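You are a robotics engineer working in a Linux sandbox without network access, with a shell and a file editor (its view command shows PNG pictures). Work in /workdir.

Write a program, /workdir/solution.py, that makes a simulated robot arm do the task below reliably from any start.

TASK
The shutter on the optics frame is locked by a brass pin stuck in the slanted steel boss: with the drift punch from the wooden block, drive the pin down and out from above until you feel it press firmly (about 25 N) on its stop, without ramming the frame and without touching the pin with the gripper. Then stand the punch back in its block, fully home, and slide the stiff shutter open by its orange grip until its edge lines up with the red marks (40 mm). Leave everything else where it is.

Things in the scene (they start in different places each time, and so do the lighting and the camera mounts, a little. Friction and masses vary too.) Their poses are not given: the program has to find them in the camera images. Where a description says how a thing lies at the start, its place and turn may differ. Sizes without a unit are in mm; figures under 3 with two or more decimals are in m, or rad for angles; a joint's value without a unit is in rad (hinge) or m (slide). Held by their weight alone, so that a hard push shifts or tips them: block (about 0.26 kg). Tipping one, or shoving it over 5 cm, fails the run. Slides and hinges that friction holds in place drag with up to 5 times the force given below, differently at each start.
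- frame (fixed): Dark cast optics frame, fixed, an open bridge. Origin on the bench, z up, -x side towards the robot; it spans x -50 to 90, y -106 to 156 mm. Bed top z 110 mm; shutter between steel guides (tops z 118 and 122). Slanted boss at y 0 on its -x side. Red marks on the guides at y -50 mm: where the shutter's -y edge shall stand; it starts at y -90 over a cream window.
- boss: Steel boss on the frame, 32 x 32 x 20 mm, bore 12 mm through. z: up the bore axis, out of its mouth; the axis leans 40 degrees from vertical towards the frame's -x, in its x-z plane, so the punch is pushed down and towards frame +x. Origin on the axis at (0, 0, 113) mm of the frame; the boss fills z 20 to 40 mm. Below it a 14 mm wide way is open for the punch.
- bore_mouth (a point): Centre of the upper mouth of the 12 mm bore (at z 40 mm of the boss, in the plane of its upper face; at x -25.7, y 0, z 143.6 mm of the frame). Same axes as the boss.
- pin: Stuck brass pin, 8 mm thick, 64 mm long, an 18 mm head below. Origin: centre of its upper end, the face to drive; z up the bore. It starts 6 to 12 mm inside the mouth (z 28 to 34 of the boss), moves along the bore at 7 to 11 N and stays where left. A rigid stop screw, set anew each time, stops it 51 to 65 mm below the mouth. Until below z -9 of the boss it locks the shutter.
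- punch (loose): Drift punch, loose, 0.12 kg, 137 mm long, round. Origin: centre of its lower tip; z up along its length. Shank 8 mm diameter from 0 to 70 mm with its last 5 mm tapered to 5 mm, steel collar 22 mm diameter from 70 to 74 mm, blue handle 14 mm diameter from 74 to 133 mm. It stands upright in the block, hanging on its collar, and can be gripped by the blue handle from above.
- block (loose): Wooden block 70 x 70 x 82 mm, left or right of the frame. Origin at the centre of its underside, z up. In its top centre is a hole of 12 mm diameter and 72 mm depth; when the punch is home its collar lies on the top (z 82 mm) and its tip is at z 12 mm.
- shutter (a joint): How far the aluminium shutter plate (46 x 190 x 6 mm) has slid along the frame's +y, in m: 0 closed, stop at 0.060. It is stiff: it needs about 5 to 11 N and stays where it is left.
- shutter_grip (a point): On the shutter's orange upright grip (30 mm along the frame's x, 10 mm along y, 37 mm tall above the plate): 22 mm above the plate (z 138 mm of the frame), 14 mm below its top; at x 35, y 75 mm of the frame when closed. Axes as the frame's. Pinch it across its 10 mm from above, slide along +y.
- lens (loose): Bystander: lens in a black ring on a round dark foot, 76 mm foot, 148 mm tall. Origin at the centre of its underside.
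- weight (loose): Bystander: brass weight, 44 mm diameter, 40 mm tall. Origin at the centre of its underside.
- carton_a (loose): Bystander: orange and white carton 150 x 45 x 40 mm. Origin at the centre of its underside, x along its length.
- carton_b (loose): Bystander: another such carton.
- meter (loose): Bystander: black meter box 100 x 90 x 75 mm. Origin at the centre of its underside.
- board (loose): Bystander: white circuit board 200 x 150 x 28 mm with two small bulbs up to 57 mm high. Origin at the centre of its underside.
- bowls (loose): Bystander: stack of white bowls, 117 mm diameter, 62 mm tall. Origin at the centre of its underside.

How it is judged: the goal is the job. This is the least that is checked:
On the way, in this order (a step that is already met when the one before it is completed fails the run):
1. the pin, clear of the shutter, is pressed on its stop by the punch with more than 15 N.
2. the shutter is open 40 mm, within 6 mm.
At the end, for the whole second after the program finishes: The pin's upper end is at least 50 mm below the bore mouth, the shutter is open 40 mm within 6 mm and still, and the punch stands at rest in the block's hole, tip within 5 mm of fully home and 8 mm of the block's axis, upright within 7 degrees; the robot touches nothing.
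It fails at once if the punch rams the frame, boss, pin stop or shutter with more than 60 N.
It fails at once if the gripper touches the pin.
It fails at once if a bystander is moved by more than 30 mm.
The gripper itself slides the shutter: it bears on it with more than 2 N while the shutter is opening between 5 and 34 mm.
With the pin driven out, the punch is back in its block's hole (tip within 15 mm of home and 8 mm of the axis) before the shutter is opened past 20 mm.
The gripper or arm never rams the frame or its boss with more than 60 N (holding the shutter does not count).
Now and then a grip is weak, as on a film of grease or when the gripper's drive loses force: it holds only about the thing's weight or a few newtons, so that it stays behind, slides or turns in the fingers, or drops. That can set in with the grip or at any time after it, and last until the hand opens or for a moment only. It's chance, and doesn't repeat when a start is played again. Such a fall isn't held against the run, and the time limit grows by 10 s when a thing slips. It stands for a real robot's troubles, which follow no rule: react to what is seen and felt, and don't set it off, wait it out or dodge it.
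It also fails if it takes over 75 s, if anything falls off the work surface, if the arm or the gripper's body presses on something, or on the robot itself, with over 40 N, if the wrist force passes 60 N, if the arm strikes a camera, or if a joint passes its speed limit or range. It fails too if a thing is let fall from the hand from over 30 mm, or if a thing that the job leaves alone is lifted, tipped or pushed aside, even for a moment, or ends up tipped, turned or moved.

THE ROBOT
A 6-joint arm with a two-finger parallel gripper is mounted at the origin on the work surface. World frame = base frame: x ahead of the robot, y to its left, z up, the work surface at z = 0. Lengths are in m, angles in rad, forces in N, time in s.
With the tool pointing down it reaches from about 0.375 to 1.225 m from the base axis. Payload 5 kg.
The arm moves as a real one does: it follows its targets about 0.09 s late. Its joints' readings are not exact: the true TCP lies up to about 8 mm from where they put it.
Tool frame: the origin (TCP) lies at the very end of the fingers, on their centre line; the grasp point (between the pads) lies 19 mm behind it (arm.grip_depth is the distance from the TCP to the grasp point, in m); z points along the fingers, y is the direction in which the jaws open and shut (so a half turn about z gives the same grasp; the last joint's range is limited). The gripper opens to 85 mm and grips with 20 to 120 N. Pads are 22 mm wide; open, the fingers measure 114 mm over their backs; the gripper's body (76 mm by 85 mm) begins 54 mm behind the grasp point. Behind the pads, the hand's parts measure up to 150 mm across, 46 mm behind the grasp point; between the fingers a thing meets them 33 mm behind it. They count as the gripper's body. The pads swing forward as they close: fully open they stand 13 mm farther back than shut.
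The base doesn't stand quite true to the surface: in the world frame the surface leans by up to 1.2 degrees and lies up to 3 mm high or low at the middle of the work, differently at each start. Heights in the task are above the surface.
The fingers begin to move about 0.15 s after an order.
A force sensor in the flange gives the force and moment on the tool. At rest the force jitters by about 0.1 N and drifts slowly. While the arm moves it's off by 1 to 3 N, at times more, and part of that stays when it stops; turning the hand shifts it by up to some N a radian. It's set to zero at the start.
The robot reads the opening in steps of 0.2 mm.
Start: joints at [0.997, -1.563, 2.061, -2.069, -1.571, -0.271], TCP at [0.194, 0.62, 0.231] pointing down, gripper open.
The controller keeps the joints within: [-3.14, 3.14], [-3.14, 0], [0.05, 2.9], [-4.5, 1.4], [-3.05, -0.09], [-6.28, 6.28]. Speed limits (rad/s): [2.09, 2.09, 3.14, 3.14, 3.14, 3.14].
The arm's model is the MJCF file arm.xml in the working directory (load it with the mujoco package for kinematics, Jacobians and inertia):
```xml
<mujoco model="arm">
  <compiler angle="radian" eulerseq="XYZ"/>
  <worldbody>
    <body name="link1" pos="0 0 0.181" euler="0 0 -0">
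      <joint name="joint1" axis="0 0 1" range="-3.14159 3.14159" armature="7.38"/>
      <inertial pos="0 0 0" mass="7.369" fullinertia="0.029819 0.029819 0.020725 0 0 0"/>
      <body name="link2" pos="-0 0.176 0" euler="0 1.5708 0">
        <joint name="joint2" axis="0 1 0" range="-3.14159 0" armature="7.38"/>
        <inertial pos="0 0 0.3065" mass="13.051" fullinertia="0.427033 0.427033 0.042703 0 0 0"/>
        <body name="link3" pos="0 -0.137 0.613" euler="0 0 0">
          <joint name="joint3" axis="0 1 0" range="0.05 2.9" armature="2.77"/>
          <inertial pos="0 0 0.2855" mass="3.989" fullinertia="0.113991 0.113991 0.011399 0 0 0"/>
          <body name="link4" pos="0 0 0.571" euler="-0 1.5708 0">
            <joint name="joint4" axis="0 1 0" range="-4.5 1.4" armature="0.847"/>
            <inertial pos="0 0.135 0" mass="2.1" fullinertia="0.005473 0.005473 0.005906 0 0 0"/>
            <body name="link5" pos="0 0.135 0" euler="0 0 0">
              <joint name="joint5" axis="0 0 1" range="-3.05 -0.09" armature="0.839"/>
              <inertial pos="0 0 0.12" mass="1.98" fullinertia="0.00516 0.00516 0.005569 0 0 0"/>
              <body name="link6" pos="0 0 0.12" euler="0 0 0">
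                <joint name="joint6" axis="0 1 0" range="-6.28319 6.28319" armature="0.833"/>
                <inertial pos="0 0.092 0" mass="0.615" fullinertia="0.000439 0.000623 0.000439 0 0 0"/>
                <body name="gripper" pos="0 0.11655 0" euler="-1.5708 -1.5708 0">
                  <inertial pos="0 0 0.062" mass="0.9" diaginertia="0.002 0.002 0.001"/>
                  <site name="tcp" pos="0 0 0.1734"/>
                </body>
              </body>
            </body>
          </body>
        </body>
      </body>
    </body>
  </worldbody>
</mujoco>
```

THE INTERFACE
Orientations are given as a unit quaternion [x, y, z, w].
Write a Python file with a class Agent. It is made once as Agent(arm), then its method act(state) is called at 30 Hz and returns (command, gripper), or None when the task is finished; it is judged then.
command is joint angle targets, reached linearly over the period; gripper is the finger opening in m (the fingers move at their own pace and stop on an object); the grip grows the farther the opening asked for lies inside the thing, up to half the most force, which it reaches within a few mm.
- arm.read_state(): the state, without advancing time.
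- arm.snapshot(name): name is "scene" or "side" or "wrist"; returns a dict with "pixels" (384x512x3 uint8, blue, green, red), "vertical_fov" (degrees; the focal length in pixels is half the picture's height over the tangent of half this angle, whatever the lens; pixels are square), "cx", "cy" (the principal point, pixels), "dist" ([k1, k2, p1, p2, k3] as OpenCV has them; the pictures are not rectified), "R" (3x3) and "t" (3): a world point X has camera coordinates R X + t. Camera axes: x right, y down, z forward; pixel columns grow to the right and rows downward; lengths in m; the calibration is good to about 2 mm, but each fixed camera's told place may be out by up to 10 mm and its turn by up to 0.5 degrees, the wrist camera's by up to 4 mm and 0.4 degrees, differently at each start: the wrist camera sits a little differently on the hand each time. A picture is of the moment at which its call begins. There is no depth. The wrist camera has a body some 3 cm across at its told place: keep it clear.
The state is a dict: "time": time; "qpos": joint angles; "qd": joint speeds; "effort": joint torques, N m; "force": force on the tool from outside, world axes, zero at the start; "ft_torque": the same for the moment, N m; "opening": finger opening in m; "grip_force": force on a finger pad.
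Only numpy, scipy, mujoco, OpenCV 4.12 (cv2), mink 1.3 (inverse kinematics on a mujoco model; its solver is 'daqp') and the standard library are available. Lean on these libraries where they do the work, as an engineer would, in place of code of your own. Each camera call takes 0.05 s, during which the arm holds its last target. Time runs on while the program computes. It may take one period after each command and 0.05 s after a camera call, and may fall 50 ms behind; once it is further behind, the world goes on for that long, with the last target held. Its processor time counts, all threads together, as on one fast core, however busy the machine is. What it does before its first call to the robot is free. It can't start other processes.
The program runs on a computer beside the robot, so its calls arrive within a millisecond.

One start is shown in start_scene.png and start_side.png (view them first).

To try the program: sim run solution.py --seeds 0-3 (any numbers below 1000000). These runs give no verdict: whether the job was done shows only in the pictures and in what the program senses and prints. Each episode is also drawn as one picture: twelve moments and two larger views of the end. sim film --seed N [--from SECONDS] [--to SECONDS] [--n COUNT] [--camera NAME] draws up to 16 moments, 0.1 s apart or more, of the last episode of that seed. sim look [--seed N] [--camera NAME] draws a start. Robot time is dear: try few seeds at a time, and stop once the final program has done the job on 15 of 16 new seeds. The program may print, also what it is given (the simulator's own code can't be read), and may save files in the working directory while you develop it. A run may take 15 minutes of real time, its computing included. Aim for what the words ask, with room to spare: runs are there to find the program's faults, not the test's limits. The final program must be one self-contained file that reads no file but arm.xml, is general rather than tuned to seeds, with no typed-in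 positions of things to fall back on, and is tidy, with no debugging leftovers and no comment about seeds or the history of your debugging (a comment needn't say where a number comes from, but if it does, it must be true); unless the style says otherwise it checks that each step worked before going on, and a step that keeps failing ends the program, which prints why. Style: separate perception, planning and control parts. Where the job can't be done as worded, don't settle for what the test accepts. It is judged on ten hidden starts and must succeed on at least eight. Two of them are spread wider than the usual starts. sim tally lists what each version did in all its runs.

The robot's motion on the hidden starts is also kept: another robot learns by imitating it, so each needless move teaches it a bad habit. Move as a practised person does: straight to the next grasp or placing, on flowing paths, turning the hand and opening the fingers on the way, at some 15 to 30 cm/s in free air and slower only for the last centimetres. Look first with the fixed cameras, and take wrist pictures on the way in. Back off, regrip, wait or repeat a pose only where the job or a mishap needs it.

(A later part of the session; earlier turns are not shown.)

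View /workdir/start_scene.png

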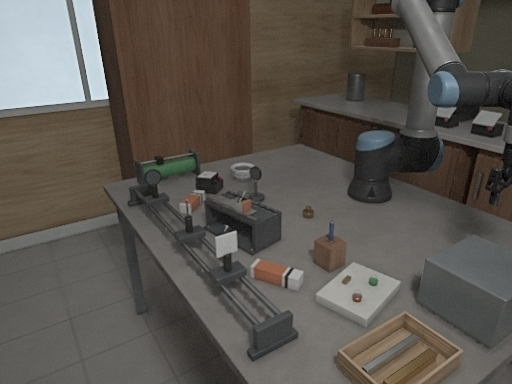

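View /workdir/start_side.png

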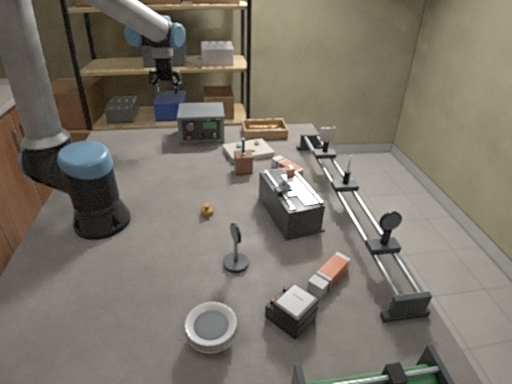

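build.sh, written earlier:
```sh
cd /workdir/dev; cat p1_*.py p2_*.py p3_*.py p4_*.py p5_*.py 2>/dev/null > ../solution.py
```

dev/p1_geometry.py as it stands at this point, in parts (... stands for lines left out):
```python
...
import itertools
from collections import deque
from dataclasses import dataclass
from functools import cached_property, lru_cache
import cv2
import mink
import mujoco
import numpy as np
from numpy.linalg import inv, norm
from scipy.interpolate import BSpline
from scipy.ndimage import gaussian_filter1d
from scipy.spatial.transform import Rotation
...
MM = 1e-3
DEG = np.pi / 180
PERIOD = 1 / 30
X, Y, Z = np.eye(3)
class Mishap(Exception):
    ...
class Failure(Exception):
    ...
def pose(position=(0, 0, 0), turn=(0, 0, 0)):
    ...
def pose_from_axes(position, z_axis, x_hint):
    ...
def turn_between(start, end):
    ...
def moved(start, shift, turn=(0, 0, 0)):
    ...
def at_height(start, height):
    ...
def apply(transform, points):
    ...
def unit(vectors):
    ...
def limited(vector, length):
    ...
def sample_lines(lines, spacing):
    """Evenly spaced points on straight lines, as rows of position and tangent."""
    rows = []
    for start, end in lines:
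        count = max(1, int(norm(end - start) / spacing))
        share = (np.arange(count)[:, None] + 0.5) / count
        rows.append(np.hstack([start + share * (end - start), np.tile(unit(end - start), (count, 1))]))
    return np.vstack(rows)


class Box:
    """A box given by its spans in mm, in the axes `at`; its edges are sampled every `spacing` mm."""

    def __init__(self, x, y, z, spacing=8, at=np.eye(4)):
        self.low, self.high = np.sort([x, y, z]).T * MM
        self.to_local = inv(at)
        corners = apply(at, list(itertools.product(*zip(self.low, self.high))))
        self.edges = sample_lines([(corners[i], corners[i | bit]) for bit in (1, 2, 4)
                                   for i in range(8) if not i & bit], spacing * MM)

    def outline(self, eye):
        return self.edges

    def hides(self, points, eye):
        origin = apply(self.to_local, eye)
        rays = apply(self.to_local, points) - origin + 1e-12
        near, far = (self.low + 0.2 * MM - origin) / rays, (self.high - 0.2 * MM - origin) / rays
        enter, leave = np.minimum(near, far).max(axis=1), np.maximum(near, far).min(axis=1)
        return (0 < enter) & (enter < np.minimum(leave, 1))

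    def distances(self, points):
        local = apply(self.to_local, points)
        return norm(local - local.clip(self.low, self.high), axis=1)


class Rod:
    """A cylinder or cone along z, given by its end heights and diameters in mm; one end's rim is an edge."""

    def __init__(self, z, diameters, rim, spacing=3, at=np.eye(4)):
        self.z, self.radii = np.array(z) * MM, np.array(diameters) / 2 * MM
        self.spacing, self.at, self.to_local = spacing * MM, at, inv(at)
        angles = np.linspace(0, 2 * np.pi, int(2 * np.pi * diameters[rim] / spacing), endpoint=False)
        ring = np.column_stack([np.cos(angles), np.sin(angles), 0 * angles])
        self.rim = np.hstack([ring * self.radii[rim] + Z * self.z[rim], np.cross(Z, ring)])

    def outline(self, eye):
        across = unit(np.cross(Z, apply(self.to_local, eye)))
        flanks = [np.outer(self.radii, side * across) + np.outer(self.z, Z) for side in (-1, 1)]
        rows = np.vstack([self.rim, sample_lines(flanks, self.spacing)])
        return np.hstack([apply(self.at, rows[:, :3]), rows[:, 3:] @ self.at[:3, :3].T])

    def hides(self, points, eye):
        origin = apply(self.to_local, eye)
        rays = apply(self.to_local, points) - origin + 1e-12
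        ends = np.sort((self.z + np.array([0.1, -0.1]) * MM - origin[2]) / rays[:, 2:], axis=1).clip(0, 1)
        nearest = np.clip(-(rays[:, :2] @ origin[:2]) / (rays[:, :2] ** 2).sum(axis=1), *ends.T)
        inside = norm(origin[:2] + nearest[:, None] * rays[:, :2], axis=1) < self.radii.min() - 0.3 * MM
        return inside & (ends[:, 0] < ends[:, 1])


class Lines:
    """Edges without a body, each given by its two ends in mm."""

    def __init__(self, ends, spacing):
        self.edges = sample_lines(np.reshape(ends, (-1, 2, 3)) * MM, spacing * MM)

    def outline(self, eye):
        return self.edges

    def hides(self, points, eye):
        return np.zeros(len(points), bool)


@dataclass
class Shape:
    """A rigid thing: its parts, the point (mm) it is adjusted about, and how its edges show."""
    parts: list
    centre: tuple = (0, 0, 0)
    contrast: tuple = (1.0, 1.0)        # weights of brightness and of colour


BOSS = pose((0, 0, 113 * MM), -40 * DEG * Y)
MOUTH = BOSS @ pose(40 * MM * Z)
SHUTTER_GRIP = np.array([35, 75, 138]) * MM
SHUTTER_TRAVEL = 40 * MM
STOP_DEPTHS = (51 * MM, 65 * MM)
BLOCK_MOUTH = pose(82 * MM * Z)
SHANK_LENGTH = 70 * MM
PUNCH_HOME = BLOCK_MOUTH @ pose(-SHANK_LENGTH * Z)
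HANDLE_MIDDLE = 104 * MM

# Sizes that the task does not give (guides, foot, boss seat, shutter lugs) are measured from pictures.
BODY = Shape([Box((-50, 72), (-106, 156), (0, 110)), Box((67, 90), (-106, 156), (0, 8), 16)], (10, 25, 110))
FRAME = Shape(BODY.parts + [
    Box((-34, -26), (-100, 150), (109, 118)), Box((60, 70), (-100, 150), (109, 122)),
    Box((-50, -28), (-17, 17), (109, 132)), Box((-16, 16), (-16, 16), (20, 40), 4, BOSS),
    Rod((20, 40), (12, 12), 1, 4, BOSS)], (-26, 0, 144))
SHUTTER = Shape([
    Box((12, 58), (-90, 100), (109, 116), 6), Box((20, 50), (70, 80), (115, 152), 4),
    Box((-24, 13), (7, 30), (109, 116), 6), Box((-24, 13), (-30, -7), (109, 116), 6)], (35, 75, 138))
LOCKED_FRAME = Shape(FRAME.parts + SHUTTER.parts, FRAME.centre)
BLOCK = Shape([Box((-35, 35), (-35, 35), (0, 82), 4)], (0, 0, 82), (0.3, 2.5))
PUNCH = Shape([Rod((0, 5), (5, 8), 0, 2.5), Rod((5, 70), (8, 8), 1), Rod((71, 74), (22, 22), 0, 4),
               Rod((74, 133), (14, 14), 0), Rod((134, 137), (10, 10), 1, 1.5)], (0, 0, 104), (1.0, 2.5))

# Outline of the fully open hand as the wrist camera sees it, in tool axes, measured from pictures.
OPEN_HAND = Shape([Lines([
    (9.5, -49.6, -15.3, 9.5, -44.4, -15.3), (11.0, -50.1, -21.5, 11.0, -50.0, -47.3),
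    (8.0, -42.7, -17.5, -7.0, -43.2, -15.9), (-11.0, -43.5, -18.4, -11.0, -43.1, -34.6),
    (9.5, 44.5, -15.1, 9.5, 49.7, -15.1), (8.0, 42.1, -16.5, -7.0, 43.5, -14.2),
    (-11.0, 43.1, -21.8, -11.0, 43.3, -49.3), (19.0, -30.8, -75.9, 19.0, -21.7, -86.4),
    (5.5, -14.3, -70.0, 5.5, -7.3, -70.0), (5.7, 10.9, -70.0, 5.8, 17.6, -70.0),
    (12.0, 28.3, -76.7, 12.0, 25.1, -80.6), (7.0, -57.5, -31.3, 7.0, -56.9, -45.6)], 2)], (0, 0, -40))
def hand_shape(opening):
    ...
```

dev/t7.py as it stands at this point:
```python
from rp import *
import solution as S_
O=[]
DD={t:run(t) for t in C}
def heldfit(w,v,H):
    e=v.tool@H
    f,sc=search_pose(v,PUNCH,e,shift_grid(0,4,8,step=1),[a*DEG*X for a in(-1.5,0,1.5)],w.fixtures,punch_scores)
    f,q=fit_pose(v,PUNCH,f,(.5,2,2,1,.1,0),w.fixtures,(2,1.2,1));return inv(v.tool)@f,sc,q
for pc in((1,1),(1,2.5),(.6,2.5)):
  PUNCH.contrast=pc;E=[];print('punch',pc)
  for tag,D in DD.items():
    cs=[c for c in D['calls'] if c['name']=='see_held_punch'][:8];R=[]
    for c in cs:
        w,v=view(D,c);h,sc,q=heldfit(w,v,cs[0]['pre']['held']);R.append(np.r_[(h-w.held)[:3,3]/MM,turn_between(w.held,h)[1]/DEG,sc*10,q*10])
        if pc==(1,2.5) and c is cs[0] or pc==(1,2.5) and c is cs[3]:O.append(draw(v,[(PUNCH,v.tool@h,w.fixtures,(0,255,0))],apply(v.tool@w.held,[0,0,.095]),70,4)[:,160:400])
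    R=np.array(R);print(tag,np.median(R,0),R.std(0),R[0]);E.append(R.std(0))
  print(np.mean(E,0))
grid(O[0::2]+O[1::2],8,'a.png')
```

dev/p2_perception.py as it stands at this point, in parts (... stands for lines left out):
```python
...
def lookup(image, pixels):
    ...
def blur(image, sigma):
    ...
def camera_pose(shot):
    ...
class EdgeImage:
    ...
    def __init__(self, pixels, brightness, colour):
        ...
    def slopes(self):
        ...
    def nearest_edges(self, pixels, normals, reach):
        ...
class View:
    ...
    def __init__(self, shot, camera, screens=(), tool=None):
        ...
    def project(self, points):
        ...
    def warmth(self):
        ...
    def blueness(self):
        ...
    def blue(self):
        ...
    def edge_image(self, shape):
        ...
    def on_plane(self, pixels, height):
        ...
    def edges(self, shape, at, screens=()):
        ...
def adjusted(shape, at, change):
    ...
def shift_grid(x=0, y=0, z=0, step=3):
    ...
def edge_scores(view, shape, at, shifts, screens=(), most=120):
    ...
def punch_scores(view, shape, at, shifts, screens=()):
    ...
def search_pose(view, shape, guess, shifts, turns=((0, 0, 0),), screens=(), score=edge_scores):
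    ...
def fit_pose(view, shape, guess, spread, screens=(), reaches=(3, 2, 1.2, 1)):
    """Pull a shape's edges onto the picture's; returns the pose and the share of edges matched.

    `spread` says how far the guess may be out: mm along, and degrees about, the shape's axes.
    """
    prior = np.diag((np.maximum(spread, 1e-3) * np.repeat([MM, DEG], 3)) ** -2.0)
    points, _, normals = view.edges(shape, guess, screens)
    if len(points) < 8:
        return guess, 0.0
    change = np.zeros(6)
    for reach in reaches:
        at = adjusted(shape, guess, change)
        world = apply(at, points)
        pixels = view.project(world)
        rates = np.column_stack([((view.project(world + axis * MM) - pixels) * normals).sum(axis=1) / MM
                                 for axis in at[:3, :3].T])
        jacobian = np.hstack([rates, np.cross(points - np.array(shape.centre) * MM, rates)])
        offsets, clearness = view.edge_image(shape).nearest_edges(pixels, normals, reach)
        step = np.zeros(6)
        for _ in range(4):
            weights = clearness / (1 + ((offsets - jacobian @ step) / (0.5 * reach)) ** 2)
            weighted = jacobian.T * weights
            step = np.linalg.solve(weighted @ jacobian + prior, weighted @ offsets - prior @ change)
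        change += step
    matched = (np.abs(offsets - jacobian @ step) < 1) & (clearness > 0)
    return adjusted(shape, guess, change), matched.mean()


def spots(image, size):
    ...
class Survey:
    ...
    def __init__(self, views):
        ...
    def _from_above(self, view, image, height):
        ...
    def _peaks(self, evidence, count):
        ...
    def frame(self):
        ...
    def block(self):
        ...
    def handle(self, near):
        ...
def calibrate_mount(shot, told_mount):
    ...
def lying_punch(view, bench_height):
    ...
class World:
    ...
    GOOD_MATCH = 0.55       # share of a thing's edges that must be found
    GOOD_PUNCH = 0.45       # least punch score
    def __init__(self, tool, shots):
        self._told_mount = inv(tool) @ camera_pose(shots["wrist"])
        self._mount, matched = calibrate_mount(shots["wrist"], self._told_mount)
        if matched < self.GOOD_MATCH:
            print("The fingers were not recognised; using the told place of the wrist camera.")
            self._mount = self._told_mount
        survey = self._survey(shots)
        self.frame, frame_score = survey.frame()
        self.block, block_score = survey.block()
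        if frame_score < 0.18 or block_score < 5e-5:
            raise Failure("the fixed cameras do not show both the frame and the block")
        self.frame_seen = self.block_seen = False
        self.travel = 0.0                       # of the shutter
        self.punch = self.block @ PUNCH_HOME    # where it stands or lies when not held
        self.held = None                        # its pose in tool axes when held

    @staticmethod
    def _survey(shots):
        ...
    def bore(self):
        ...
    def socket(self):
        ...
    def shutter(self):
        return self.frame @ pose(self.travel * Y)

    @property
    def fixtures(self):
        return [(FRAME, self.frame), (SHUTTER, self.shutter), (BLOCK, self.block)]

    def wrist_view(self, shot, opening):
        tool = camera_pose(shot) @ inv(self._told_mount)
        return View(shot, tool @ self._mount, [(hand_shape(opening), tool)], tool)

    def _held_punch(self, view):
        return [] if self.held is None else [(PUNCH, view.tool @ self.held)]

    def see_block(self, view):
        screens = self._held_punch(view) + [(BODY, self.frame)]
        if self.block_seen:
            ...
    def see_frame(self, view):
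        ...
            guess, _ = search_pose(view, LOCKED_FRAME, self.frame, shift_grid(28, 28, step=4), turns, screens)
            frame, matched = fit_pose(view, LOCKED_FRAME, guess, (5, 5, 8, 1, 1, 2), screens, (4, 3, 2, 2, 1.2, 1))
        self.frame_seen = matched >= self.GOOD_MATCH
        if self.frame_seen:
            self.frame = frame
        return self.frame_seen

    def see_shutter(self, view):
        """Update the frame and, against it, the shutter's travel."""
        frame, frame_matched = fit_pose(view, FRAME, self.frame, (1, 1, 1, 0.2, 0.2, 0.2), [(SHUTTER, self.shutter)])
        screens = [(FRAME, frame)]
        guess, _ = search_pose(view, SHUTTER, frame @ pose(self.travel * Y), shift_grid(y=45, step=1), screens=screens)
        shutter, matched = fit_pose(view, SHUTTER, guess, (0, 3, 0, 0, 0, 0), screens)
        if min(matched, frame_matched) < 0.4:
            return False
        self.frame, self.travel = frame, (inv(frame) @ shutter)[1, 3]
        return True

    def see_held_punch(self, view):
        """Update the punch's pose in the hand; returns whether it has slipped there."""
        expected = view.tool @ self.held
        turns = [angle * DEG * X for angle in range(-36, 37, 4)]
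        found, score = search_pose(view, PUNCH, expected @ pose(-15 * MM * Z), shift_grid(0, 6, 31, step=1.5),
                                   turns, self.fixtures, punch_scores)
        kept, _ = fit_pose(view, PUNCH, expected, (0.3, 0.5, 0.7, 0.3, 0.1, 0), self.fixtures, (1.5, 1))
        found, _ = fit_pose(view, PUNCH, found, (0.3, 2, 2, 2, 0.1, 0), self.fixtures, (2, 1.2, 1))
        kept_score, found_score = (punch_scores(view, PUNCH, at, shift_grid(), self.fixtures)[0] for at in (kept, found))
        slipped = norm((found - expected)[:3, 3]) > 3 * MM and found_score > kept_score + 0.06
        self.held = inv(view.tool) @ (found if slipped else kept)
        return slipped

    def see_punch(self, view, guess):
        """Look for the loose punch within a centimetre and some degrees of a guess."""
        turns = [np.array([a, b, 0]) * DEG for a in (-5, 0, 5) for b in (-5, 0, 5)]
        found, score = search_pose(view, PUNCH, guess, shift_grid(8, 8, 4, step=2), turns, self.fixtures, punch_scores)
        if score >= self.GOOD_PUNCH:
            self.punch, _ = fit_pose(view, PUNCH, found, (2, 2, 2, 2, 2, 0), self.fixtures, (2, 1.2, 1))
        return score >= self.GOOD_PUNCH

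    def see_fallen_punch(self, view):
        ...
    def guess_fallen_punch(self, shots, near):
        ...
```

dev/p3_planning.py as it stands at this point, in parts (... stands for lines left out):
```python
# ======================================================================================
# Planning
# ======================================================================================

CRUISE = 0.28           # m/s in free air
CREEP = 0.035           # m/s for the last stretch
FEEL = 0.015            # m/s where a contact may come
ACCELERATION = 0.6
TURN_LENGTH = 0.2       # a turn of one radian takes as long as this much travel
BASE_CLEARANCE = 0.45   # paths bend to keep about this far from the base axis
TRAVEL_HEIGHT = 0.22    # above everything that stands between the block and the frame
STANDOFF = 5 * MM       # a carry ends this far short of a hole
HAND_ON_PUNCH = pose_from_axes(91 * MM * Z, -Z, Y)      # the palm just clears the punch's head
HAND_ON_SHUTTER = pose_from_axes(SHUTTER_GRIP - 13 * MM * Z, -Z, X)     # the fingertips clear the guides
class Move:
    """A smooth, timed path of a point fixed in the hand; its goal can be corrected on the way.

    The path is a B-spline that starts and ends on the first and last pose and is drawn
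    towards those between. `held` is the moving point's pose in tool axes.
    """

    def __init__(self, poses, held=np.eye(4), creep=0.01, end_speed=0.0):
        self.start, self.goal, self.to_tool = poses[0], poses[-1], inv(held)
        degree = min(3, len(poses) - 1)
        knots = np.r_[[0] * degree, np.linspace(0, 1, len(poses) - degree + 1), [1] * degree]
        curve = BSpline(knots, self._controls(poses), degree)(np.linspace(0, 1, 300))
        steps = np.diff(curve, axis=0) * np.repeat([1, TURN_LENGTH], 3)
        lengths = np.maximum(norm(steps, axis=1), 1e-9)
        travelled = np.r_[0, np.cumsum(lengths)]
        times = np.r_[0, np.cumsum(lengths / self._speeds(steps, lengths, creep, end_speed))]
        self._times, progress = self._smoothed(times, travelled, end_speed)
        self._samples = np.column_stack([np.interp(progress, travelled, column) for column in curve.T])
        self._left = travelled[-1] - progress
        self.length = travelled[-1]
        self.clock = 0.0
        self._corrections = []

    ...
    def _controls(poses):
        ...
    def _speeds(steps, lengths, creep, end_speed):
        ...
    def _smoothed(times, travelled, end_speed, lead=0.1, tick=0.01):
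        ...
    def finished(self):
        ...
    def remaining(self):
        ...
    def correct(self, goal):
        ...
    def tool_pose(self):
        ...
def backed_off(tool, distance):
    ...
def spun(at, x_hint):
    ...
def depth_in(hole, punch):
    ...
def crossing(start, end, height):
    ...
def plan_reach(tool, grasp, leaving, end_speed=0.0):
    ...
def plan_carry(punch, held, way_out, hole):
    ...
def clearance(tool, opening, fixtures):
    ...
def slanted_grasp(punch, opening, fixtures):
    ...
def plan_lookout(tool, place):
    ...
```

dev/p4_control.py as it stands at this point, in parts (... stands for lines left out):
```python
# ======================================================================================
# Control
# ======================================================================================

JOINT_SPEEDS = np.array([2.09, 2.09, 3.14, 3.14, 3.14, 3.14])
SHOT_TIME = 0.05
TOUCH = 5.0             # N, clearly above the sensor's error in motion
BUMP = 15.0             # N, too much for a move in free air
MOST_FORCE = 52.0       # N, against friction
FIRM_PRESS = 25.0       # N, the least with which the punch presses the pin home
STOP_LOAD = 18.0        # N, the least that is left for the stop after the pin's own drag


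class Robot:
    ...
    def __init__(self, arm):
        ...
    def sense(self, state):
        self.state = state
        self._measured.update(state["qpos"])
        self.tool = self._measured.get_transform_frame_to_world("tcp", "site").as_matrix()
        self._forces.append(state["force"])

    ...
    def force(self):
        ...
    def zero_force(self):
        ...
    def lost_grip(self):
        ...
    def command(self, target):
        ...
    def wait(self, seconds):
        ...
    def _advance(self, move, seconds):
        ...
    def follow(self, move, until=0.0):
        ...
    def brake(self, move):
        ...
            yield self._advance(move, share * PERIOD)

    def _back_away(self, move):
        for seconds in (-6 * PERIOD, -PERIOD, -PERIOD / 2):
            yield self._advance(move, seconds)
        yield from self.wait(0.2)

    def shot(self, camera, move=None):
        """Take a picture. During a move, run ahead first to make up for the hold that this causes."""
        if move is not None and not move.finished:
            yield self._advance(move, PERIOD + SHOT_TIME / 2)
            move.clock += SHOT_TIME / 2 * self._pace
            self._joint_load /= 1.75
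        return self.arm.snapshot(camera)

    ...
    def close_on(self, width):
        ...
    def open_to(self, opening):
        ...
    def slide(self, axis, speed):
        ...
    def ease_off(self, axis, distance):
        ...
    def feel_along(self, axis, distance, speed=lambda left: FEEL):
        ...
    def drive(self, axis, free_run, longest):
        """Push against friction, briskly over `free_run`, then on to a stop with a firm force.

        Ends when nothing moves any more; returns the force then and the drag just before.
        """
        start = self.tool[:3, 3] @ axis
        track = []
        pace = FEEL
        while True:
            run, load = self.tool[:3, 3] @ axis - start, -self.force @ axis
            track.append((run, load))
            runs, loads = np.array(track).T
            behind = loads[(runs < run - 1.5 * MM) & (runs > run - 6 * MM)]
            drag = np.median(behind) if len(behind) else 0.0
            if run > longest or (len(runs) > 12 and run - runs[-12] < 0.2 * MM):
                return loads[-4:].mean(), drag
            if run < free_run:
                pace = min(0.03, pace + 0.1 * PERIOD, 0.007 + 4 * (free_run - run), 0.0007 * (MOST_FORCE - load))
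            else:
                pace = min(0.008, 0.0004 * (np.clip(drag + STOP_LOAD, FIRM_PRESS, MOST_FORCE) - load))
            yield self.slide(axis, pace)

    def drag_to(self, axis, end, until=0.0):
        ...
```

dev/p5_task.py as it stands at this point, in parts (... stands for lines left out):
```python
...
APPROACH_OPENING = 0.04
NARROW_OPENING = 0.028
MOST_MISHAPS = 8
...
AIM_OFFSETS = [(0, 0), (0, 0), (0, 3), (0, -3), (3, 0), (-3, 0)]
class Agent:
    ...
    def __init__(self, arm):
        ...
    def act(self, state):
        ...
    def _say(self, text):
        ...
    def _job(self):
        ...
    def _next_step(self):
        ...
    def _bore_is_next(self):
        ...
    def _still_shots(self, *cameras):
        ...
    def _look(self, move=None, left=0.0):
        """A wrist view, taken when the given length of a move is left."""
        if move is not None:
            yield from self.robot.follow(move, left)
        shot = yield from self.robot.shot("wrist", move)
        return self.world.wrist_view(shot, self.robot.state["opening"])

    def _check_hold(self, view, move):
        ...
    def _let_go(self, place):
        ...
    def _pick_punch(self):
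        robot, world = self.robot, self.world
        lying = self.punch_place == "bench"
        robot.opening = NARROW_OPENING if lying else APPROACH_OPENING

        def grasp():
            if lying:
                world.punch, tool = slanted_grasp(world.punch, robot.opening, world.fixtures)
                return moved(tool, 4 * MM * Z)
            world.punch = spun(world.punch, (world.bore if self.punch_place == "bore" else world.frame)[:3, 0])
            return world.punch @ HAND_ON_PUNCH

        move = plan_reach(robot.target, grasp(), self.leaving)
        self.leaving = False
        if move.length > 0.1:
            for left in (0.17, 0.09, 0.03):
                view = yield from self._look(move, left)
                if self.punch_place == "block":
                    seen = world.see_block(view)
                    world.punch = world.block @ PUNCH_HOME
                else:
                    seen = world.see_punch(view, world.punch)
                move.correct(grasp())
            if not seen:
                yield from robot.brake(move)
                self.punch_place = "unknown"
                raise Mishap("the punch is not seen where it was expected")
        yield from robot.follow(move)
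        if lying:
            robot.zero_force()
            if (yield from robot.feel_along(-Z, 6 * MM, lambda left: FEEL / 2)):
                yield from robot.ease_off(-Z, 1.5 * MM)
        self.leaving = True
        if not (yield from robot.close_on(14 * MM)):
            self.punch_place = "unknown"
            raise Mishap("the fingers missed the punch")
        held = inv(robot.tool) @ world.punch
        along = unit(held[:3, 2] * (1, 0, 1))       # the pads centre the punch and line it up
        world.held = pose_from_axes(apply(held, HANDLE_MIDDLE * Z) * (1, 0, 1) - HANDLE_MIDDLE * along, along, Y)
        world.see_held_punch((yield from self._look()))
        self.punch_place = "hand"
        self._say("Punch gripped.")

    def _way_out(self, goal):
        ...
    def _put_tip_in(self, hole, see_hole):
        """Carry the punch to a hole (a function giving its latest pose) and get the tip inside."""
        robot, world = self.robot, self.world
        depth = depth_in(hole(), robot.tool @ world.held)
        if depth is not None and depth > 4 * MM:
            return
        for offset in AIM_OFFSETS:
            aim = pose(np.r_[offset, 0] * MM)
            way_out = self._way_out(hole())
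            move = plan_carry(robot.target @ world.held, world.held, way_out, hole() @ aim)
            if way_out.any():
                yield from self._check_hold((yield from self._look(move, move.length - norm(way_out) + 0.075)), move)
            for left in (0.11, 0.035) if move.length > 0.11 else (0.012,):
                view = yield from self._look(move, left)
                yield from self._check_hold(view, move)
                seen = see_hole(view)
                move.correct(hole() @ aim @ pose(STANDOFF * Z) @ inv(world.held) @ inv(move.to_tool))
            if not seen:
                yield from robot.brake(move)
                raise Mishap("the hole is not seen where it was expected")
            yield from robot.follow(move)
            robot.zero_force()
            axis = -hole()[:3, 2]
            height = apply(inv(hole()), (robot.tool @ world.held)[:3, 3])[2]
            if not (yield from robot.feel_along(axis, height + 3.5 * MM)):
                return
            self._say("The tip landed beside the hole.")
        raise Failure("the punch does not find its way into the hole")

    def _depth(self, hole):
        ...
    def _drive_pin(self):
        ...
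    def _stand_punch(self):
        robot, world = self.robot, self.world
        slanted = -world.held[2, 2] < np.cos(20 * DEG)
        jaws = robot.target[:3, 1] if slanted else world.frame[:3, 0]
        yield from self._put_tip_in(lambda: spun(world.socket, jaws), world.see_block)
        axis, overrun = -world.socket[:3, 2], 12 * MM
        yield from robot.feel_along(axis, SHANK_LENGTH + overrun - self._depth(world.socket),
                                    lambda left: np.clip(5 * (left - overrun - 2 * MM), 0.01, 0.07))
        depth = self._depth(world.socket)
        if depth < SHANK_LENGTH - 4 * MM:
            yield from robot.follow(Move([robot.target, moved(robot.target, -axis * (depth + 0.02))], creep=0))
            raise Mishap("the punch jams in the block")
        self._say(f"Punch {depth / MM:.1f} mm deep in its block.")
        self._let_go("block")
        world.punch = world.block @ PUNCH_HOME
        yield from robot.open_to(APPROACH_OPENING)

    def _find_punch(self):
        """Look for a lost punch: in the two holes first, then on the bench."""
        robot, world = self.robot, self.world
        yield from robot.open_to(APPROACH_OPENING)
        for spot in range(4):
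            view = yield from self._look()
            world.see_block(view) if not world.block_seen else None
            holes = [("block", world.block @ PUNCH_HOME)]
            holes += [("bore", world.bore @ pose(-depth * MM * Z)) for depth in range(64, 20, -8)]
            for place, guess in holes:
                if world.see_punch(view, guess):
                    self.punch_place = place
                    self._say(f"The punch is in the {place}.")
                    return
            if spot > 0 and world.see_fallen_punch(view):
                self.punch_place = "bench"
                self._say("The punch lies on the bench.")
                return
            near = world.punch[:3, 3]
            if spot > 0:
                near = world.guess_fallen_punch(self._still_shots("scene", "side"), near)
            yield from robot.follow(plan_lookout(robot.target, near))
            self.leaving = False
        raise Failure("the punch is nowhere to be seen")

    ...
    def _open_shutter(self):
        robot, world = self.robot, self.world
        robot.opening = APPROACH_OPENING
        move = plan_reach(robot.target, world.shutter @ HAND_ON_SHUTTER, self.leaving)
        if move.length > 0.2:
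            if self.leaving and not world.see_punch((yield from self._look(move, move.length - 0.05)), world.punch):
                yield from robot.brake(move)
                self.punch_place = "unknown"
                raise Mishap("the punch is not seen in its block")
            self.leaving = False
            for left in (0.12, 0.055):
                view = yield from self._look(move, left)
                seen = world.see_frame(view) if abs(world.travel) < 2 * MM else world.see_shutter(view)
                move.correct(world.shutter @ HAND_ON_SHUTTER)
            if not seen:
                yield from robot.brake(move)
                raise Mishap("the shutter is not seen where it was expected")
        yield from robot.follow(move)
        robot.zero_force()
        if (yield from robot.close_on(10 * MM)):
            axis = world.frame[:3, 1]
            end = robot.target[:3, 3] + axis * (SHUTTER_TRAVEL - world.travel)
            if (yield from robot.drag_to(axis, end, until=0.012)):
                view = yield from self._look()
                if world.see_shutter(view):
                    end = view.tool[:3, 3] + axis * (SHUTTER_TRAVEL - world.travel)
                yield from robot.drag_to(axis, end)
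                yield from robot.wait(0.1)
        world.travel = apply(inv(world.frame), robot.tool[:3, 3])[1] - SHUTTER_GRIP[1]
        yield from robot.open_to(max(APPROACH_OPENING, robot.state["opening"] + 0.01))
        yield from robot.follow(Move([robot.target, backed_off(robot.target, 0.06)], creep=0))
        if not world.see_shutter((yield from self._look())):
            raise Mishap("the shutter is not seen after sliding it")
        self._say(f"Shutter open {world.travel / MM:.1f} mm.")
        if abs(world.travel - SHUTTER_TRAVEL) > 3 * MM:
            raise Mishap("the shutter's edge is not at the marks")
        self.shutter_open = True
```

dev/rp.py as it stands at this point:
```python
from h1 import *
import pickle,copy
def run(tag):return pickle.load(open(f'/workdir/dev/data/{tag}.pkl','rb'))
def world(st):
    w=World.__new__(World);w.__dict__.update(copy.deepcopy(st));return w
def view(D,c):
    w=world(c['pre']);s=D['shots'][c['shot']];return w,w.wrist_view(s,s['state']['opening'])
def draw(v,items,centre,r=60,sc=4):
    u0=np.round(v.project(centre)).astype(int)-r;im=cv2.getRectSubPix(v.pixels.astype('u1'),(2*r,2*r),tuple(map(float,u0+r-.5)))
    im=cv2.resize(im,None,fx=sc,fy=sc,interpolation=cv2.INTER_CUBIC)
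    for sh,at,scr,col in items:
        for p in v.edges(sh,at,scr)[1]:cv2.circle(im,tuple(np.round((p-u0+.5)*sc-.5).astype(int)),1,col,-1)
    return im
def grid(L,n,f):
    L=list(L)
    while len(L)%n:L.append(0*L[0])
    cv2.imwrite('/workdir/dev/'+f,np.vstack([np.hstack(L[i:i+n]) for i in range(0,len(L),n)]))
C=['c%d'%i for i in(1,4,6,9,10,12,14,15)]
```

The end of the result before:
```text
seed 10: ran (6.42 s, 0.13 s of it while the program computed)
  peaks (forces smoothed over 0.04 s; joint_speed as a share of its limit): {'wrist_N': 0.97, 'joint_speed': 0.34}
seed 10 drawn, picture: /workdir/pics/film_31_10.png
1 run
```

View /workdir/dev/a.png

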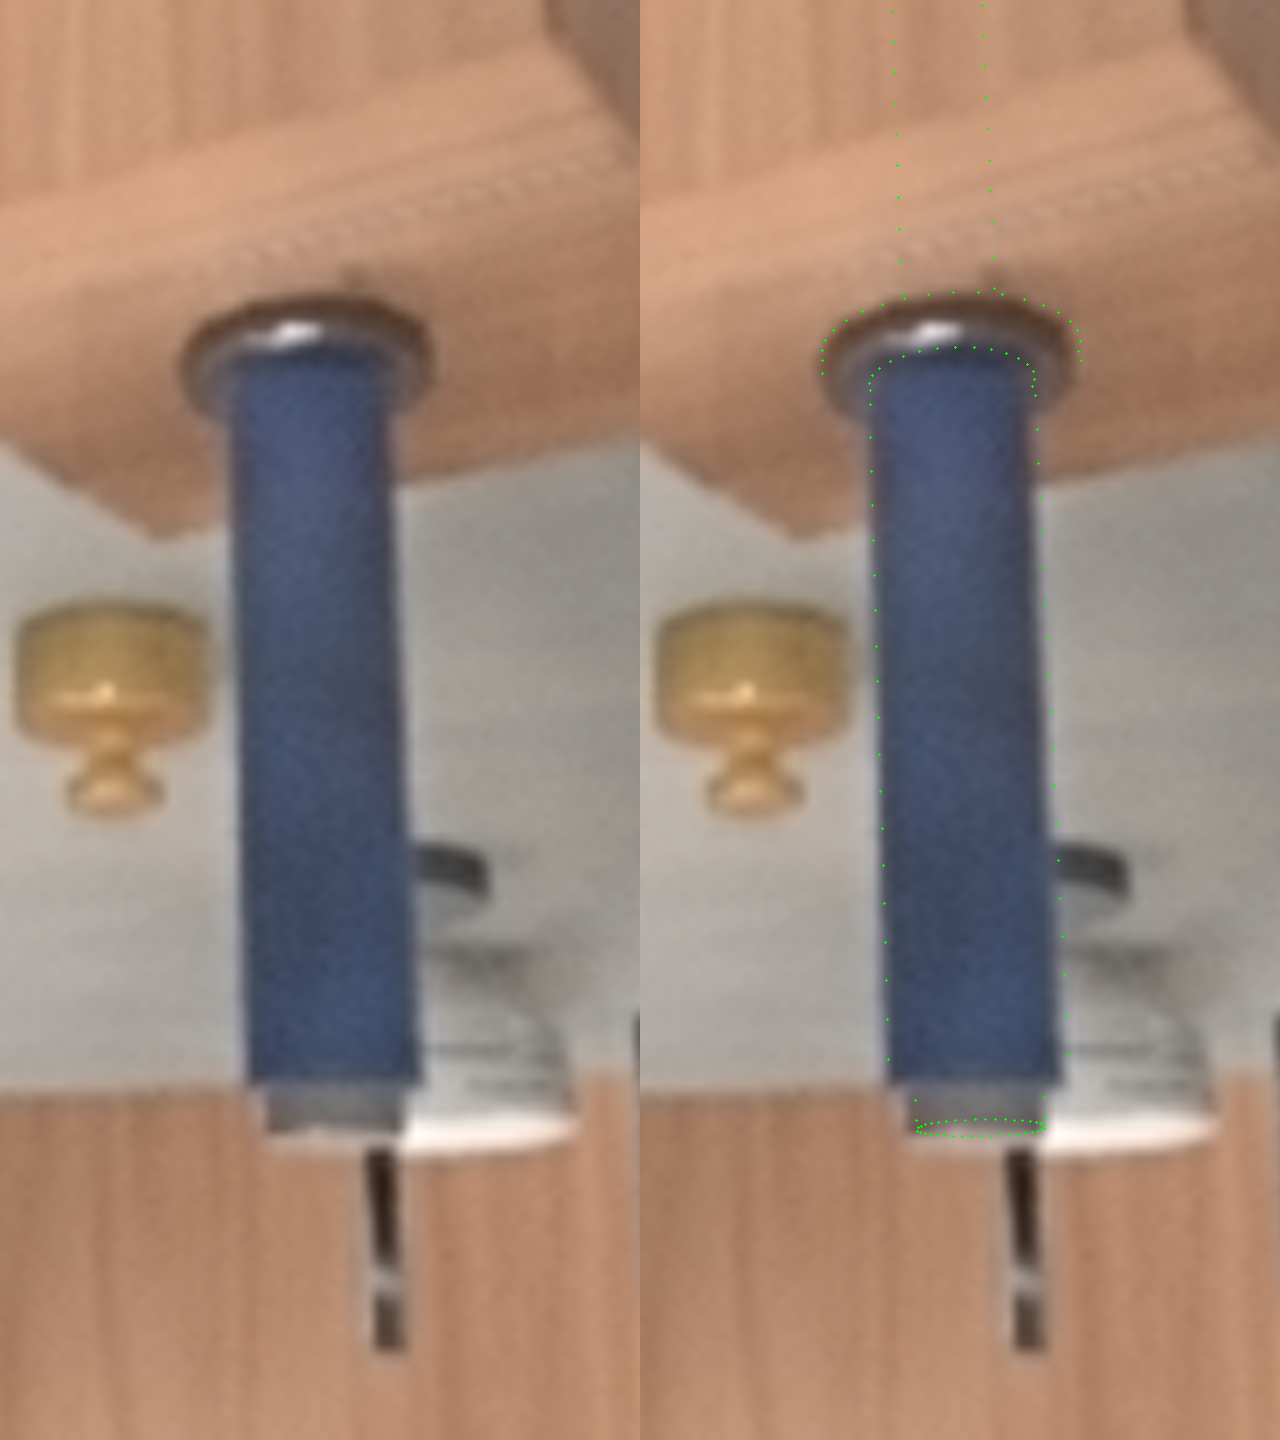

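```bash
cd /workdir/dev; python - <<'E'
s=open('p1_geometry.py').read()
s=s.replace("one end's rim is an edge.","`rims` lists the ends that show.").replace("diameters, rim, spacing","diameters, rims, spacing").replace("diameters[rim] / spacing","max(diameters) / spacing")
s=s.replace('''        self.rim = np.hstack([ring * self.radii[rim] + Z * self.z[rim], np.cross(Z, ring)])
''','''        self.rims = [np.hstack([ring * self.radii[end] + Z * self.z[end], np.cross(Z, ring)]) for end in rims]
''').replace('[self.rim,','[*self.rims,').replace("(12, 12), 1, 4, BOSS","(12, 12), [1], 4, BOSS")
a=s.index('PUNCH = Shape');b=s.index('# Outline of the fully')
s=s[:a]+'''PUNCH = Shape([
    Rod((0, 5), (5, 8), [0], 2.5), Rod((5, 70), (8, 8), []), Rod((70.5, 74), (21.4, 21.4), [0], 4),
    Rod((74, 133), (13.6, 13.6), [0]), Rod((133.2, 137), (10.8, 10.8), [0, 1], 2.5)], (0, 0, 104), (1.0, 2.5))

'''+s[b:]
open('p1_geometry.py','w').write(s)
E
sh build.sh; python t7.py; cat > t9.py <<'E'
from rp import *
DD={t:run(t) for t in C}
for bc in((1,1),(.6,2.5),(.3,2.5),(0,2.5)):
  BLOCK.contrast=bc;print(bc);A=[]
  for tag,D in DD.items():
    c=[c for c in D['calls'] if c['name']=='see_held_punch'][0];w,v=view(D,c);b0=w.block;R=[]
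    cs=[c]+[c for c in D['calls'] if c['name']=='see_block'][2:5:2]
    for c in cs:
      w,v=view(D,c)
      scr=[(PUNCH,v.tool@w.held if w.held is not None else b0@PUNCH_HOME)]
      rr=[fit_pose(v,BLOCK,b0@pose(np.array(p)*MM),(4,4,4,.3,.3,3),scr) for p in((0,0,3),(0,0,-3))]
      R+=[np.r_[((r[0]-b0)@BLOCK_MOUTH)[2,3]/MM] for r in rr];q=rr[0][1]
    print('  ',tag,np.ravel(R),round(q,2))
E
python t9.py
```

```text
punch (1, 1)
c1 [ 0.3 -0.1 -6.9 -0.4  5.4  7.2] [1.  0.2 1.7 0.4 1.1 0.6] [ 0.3 -0.  -7.3 -0.8  3.5  6.7]
c4 [-0.6 -0.1  1.7  0.2  9.7  7.5] [1.2 0.1 0.3 0.6 0.3 0.7] [-1.8 -0.2  1.7 -0.3 10.   8. ]
c6 [-1.3  0.1 -0.  -0.8  9.4  7.8] [0.8 0.1 1.5 0.4 0.7 0.8] [-2.9  0.  -1.7 -1.2  9.3  7.9]
c9 [-2.1 -0.  -1.5 -0.9  8.4  7.1] [0.6 0.2 0.6 0.1 0.7 0.5] [-2.7  0.  -1.5 -1.1 10.   6.7]
c10 [-1.5  0.1  1.2 -0.3  9.7  7.6] [0.6 0.1 0.3 0.2 0.5 0.4] [-1.9  0.3  2.2 -0.4 10.2  8.4]
c12 [ 0.2  0.1 -3.6 -0.5  9.1  7.4] [0.7 0.2 1.5 0.2 0.4 0.5] [-1.4  0.3 -1.5 -0.8  9.8  8.1]
c14 [-1.8  0.1  0.  -1.6  8.4  7.2] [1.2 0.1 0.5 0.6 0.3 0.7] [-2.3  0.   0.7 -1.5  9.1  8. ]
c15 [-0.4  0.  -2.9 -0.5  8.7  7.1] [0.9 0.1 0.6 0.4 0.7 0.3] [-1.6  0.1 -1.6 -0.8 10.4  6.5]
[0.9 0.1 0.9 0.4 0.6 0.6]
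punch (1, 2.5)
c1 [ 0.3 -0.  -6.9 -0.5  5.6  7.2] [0.9 0.2 1.  0.3 1.  0.7] [ 0.1  0.  -7.2 -0.8  4.   7.2]
c4 [-0.8 -0.   1.8  0.1 10.3  7.5] [1.  0.1 0.3 0.5 0.5 0.7] [-1.5 -0.2  1.8 -0.1 11.3  7.3]
c6 [-1.5  0.1  0.4 -0.8 10.2  7.9] [0.8 0.1 1.4 0.3 0.5 0.5] [-3.  -0.1 -1.6 -1.2 11.   7.1]
c9 [-2.  -0.1 -1.4 -0.8  9.1  6.8] [0.6 0.2 0.7 0.1 0.8 0.5] [-2.6 -0.  -1.5 -1.1 10.9  6.1]
c10 [-1.5  0.1  1.6 -0.3 10.2  7.6] [0.5 0.1 0.4 0.2 0.6 0.5] [-2.1  0.2  2.2 -0.4 11.4  8.4]
c12 [ 0.3  0.1 -3.5 -0.5  9.5  7.5] [0.7 0.2 1.4 0.2 0.6 0.4] [-1.3  0.3 -1.5 -0.8 10.7  7.9]
c14 [-1.8  0.1  0.8 -0.9  8.6  7.3] [1.3 0.1 0.9 0.8 0.5 0.8] [-2.2  0.1  0.7 -1.5 10.   8. ]
c15 [-0.   0.  -2.9 -0.3  9.6  7.4] [0.9 0.1 0.8 0.3 0.9 0.4] [-1.5  0.1 -1.5 -0.8 11.3  6.5]
[0.8 0.1 0.9 0.4 0.7 0.6]
punch (0.6, 2.5)
c1 [ 0.2  0.1 -6.8 -0.6  5.1  7.4] [0.8 0.2 0.4 0.3 0.9 0.6] [-0.7  0.1 -7.  -1.1  3.7  7.5]
c4 [-1.1  0.1  1.8  0.   9.8  7.6] [0.5 0.1 0.4 0.1 0.6 0.6] [-1.4  0.1  2.7  0.1 11.1  7.9]
c6 [-1.5  0.   0.4 -1.   9.9  7.8] [0.7 0.1 1.3 0.3 0.5 0.6] [-3.  -0.1 -1.5 -1.2 10.9  8. ]
c9 [-1.9 -0.1 -1.3 -0.8  8.8  6.8] [1.5 0.2 1.8 0.3 0.8 0.7] [-2.6 -0.  -1.4 -1.  10.8  6.7]
c10 [-2.   0.1  1.7 -0.4  9.7  7.9] [0.3 0.1 0.6 0.2 0.7 0.7] [-2.1  0.1  2.1 -0.4 11.2  8.4]
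c12 [ 0.1  0.2 -3.1 -0.5  9.2  7.3] [0.6 0.2 1.4 0.2 0.6 0.6] [-1.2  0.3 -1.5 -0.7 10.6  8.1]
c14 [-1.6  0.2  0.8 -0.8  8.3  7.4] [1.1 0.1 1.  0.9 0.5 0.9] [-2.2  0.1  0.5 -1.5  9.7  7.6]
c15 [-0.1  0.1 -2.8 -0.3  9.3  7.5] [0.7 0.1 0.7 0.3 0.9 0.7] [-1.5  0.1 -1.5 -0.8 11.   7.5]
[0.8 0.1 0.9 0.3 0.7 0.7]
(1, 1)
   c1 [ 0.6  0.   0.4 -0.  -1.2 -7.5] 0.77
   c4 [-0.1 -0.3  0.3 -0.1  0.8 -0.1] 0.9
   c6 [ 2.4 -1.3  0.5 -0.8  0.2 -0.9] 0.93
   c9 [-0.1 -0.6  0.5 -0.2  1.   0.1] 1.0
   c10 [ 0.2  0.   0.3  0.  -0.5 -1.1] 0.93
   c12 [ 0.6  0.4  0.1 -0.6 -0.7 -1.6] 0.99
   c14 [-0.4 -0.7  0.1 -0.3 -0.6 -1.3] 0.68
   c15 [ 1.8  1.7  0.5 -0.1  0.5 -0.5] 0.96
(0.6, 2.5)
   c1 [3.7 3.5 4.3 3.7 3.9 3.4] 0.8
   c4 [-1.  -1.2 -0.6 -0.9  0.1 -0.5] 0.9
   c6 [ 1.6  1.4  1.3  0.9  0.2 -0.8] 0.95
   c9 [1.9 1.8 1.  0.8 1.  0.5] 0.98
   c10 [-0.7 -0.8 -0.6 -0.7 -0.  -0.5] 0.96
   c12 [1.  0.7 0.8 0.7 0.6 0.1] 0.96
   c14 [-0.5 -1.1  2.5  0.3  0.8 -0.3] 0.7
   c15 [2.4 2.2 0.2 0.1 0.9 0.4] 0.95
(0.3, 2.5)
   c1 [6.1 5.8 6.5 5.6 3.9 3.2] 0.68
   c4 [-1.2 -1.4 -0.8 -1.1  0.4 -0.3] 0.89
   c6 [1.3 1.2 1.6 1.3 2.2 1.2] 0.91
   c9 [1.9 1.8 1.3 1.1 2.2 1.6] 0.92
   c10 [-1.3 -1.4 -1.  -1.2  0.8  0.3] 0.92
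   c12 [1.7 0.6 1.8 1.6 2.8 2.3] 0.91
   c14 [-0.2 -1.1 -0.7 -0.7 -0.  -1.6] 0.57
   c15 [ 2.5  2.2 -0.1 -0.3  1.9  1.2] 0.85
(0, 2.5)
   c1 [6.  5.7 5.8 5.2 3.3 2.7] 0.69
   c4 [-1.4 -1.6 -1.  -1.3  0.3 -0.4] 0.88
   c6 [1.2 1.1 1.7 1.3 2.1 0.9] 0.9
   c9 [1.8 1.6 1.4 1.1 2.7 2. ] 0.84
   c10 [-1.5 -1.6 -1.3 -1.5  0.9  0.1] 0.91
   c12 [2.4 1.9 1.9 1.6 2.9 2.3] 0.89
   c14 [ 0.  -1.2 -1.2 -1.9 -0.  -2. ] 0.53
   c15 [ 2.5  2.3 -0.2 -0.5  2.1  1.3] 0.95
```

```bash
cd /workdir/dev; python - <<'E'
s=open('p1_geometry.py').read()
s=s.replace("(0, 0, 104), (1.0, 2.5))","(0, 0, 104), (0.8, 2.5))")
open('p1_geometry.py','w').write(s)

s=open('p2_perception.py').read()
s=s.replace("matched = (np.abs(offsets - jacobian @ step) < 1) & (clearness > 0)","matched = (np.abs(offsets - jacobian @ step) < 1.2) & (clearness > 0)")
s=s.replace('''        self._told_mount = inv(tool) @ camera_pose(shots["wrist"])
        self._mount, matched = calibrate_mount(shots["wrist"], self._told_mount)
''','''        told_mount = inv(tool) @ camera_pose(shots["wrist"])
        self._mount, matched = calibrate_mount(shots["wrist"], told_mount)
''').replace("self._mount = self._told_mount","self._mount = told_mount")
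s=s.replace('''    def wrist_view(self, shot, opening):
        tool = camera_pose(shot) @ inv(self._told_mount)
''','''    def wrist_view(self, shot, tool, opening):
''')
s=s.replace('''        self.held = None                        # its pose in tool axes when held
''','''        self.held = None                        # its pose in tool axes when held
        self._held_as_seen = None
''')
a=s.index('    def _held_punch');b=s.index('    def see_shutter')
s=s[:a]+'''    def _punch_screen(self, view):
        return [(PUNCH, self.punch if self.held is None else view.tool @ self.held)]

    def _locate(self, view, shape, guess, reach, yaws, spread, screens):
        """Search within `reach` mm and some yaws (degrees) of a guess, then fit; None if nothing matches."""
        shifts = shift_grid(reach, reach, step=4 if reach > 12 else 2)
        found, _ = search_pose(view, shape, guess, shifts, np.outer(yaws, DEG * Z), screens)
        found, matched = fit_pose(view, shape, found, spread, screens, (4, 3, 2, 2, 1.2, 1) if reach > 12 else (2, 1.2, 1))
        return found if matched >= self.GOOD_MATCH else None

    def see_block(self, view):
        screens = [(BODY, self.frame)]
        block = None
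        if self._block_seen:
            height_spread = 3 if self.held is None else 0.4
            block = self._locate(view, BLOCK, self.block, 10, [0], (3, 3, height_spread, 0.2, 0.2, 3),
                                 screens + self._punch_screen(view))
        if block is None:
            block = self._locate(view, BLOCK, self.block, 32, range(0, 90, 9), (5, 5, 8, 0.4, 0.4, 5), screens)
        if block is None:
            return False
        self.block, self._block_seen = block, True
        if not self._frame_seen:
            self.frame = at_height(self.frame, block[2, 3])
        return True

    def see_frame(self, view):
        """Update the frame while the shutter is still closed."""
        screens = self._punch_screen(view)
        frame = None
        if self._frame_seen:
            frame = self._locate(view, LOCKED_FRAME, self.frame, 10, [0], (3, 3, 3, 0.7, 0.7, 0.7), screens)
        if frame is None:
            frame = self._locate(view, LOCKED_FRAME, self.frame, 28, range(-4, 5, 2), (5, 5, 8, 1, 1, 2), screens)
        if frame is None:
            return False
        self.frame, self._frame_seen = frame, True
        return True

'''+s[b:]
s=s.replace("self.frame_seen = self.block_seen = False","self._frame_seen = self._block_seen = False")
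a=s.index('    def see_held_punch');b=s.index('    def see_punch')
s=s[:a]+'''    def _fit_held(self, view, guess, shifts, angles):
        """The punch's pose in tool axes and its score; between flat pads it can only slide and swing."""
        found, _ = search_pose(view, PUNCH, view.tool @ guess, shifts, np.outer(angles, DEG * X), self.fixtures, punch_scores)
        found, _ = fit_pose(view, PUNCH, found, (0.5, 2, 2, 1, 0.1, 0), self.fixtures, (2, 1.2, 1))
        return inv(view.tool) @ found, punch_scores(view, PUNCH, found, shift_grid(), self.fixtures)[0]

    def see_grasp(self, view):
        """Note how the punch sits in the fingers that have just closed on it."""
        held = inv(view.tool) @ self.punch
        along = unit(held[:3, 2] * (1, 0, 1))       # the pads centre the punch and line it up
        self.held = pose_from_axes(apply(held, HANDLE_MIDDLE * Z) * (1, 0, 1) - HANDLE_MIDDLE * along, along, Y)
        self._held_as_seen, _ = self._fit_held(view, self.held, shift_grid(0, 4, 8, step=1), (-3, -1.5, 0, 1.5, 3))
        if norm(apply(self._held_as_seen - self.held, SHANK_LENGTH * Z)) > 3.5 * MM:
            self.held = self._held_as_seen

    def see_slip(self, view):
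        """Whether the punch has moved in the fingers; if so, its pose there is updated."""
        before = self._held_as_seen
        kept, kept_score = self._fit_held(view, before, shift_grid(0, 1, 1, step=1), [0])
        found, score = self._fit_held(view, before @ pose(-16 * MM * Z), shift_grid(0, 6, 30, step=1.5), range(-36, 37, 3))
        if score < kept_score + 0.08:
            found = kept
        marks = np.outer([74, 137], Z) * MM
        if norm(view.project(apply(view.tool @ found, marks)) - view.project(apply(view.tool @ before, marks)), axis=1).max() < 4.5:
            return False
        self.held = self._held_as_seen = found
        return True

'''+s[b:]
open('p2_perception.py','w').write(s)

s=open('p3_planning.py').read()
s=s.replace("CREEP = 0.035 ","CREEP = 0.04  ").replace("creep=0.01,","creep=0.018,")
open('p3_planning.py','w').write(s)

s=open('p4_control.py').read()
s=s.replace("SHOT_TIME = 0.05\n","SHOT_TIME = 0.05\nBLUR_LAG = 0.008        # s by which motion blur makes a picture trail its moment\n")
s=s.replace('''        self._measured.update(state["qpos"])
        self.tool = self._measured.get_transform_frame_to_world("tcp", "site").as_matrix()
        self._forces.append(state["force"])
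''','''        self.tool = self._tool_at(state["qpos"])
        self._forces.append(state["force"])

    def _tool_at(self, joints):
        self._measured.update(joints)
        return self._measured.get_transform_frame_to_world("tcp", "site").as_matrix()
''')
s=s.replace('''    def shot(self, camera, move=None):
        """Take a picture. During a move, run ahead first to make up for the hold that this causes."""''','''    def wrist_shot(self, move=None):
        """A picture with the tool's pose and opening. A move runs ahead first, to make up for the hold."""''')
s=s.replace('''        return self.arm.snapshot(camera)
''','''        state = self.arm.read_state()
        return self.arm.snapshot("wrist"), self._tool_at(state["qpos"] - BLUR_LAG * state["qd"]), state["opening"]
''')
s=s.replace("0.007 + 4 * (free_run - run)","0.007 + 2.5 * (free_run - run)")
open('p4_control.py','w').write(s)

s=open('p5_task.py').read()
s=s.replace('''        shot = yield from self.robot.shot("wrist", move)
        return self.world.wrist_view(shot, self.robot.state["opening"])
''','''        return self.world.wrist_view(*(yield from self.robot.wrist_shot(move)))
''')
a=s.index('        held = inv(robot.tool) @ world.punch');b=s.index('        self.punch_place = "hand"')
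s=s[:a]+"        world.see_grasp((yield from self._look()))\n"+s[b:]
s=s.replace('see_held_punch','see_slip')
s=s.replace('''            for left in (0.17, 0.09, 0.03):''','''            seen = False
            for left in (0.10, 0.012):''').replace("seen = world.see_block(view)","seen |= world.see_block(view)").replace("seen = world.see_punch(view, world.punch)","seen |= world.see_punch(view, world.punch)")
s=s.replace('''            for left in (0.11, 0.035) if move.length > 0.11 else (0.012,):''','''            seen = False
            for left in (0.10, 0.012) if move.length > 0.12 else (0.012,):''').replace("seen = see_hole(view)","seen |= see_hole(view)").replace(" @ inv(world.held) @ inv(move.to_tool))",")")
s=s.replace("np.clip(5 * (left - overrun - 2 * MM), 0.01, 0.07)","np.clip(2.5 * (left - overrun - MM), 0.01, 0.07)")
s=s.replace("            world.see_block(view) if not world.block_seen else None\n","")
s=s.replace('''            for left in (0.12, 0.055):''','''            seen = False
            for left in (0.12, 0.04):''').replace("seen = world.see_frame(view) if","seen |= world.see_frame(view) if")
open('p5_task.py','w').write(s)
s=open('rp.py').read()
s=s.replace("w.wrist_view(s,s['state']['opening'])","w.wrist_view(s,tool(s['state']['qpos']-BLUR_LAG*s['state']['qd']),s['state']['opening'])")
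open('rp.py','w').write(s)
E
sh build.sh; cat > t10.py <<'E'
from rp import *
import time
rng=np.random.default_rng(0)
for tag in C:
    D=run(tag);cs=[c for c in D['calls'] if c['name']=='see_held_punch'][:8]
    w,v=view(D,cs[0]);w.punch=v.tool@w.held;w.see_grasp(v);ref=w._held_as_seen;H=w.held;out=[];rec=[]
    for c in cs[1:]:
        w,v=view(D,c);w.held=H;w._held_as_seen=ref;t=time.time();out.append(int(w.see_slip(v)));dt=time.time()-t
        # pretend that the punch sat elsewhere before
        for sl,an in((-6,0),(12,0),(5,10),(0,-6)):
            w.held=w._held_as_seen=adjusted(PUNCH,ref,np.r_[0,0,sl*MM,an*DEG,0,0]);s=w.see_slip(v)
            rec.append(np.r_[s,np.abs((w.held-ref)[[0,2],3])/MM])
    rec=np.array(rec);print(tag,out,'detected',rec[:,0].mean(),'tip err x,z med',np.median(rec[:,1:],0),'max',rec[:,1:].max(0),'%.3f'%dt)
E
python t10.py
```

```text
c1 [0, 0, 0, 0, 0, 0, 0] detected 0.8928571428571429 tip err x,z med [1.4 1.7] max [32.1 12. ] 0.115
c4 [0, 0, 0, 0, 0, 1, 1] detected 1.0 tip err x,z med [5.1 0.9] max [5.9 2.8] 0.106
c6 [0, 1, 1, 1, 1, 1, 1] detected 0.8214285714285714 tip err x,z med [1.8 2. ] max [4.1 6. ] 0.104
c9 [0, 0, 0, 0, 0, 0, 0] detected 0.8571428571428571 tip err x,z med [1.  0.8] max [10.9  6. ] 0.105
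c10 [0, 0, 0, 0, 0, 0, 0] detected 0.8214285714285714 tip err x,z med [0.2 1.1] max [1.5 6. ] 0.117
c12 [0, 0, 0, 0, 0, 0, 0] detected 0.9642857142857143 tip err x,z med [1.1 2.7] max [2.3 9.2] 0.102
c14 [0, 0, 0, 0, 0, 0, 0] detected 0.75 tip err x,z med [1.  0.9] max [18.3 12. ] 0.110
c15 [0, 0, 0, 0, 0, 0, 0] detected 0.9285714285714286 tip err x,z med [1.5 1.3] max [2.4 6. ] 0.111
```

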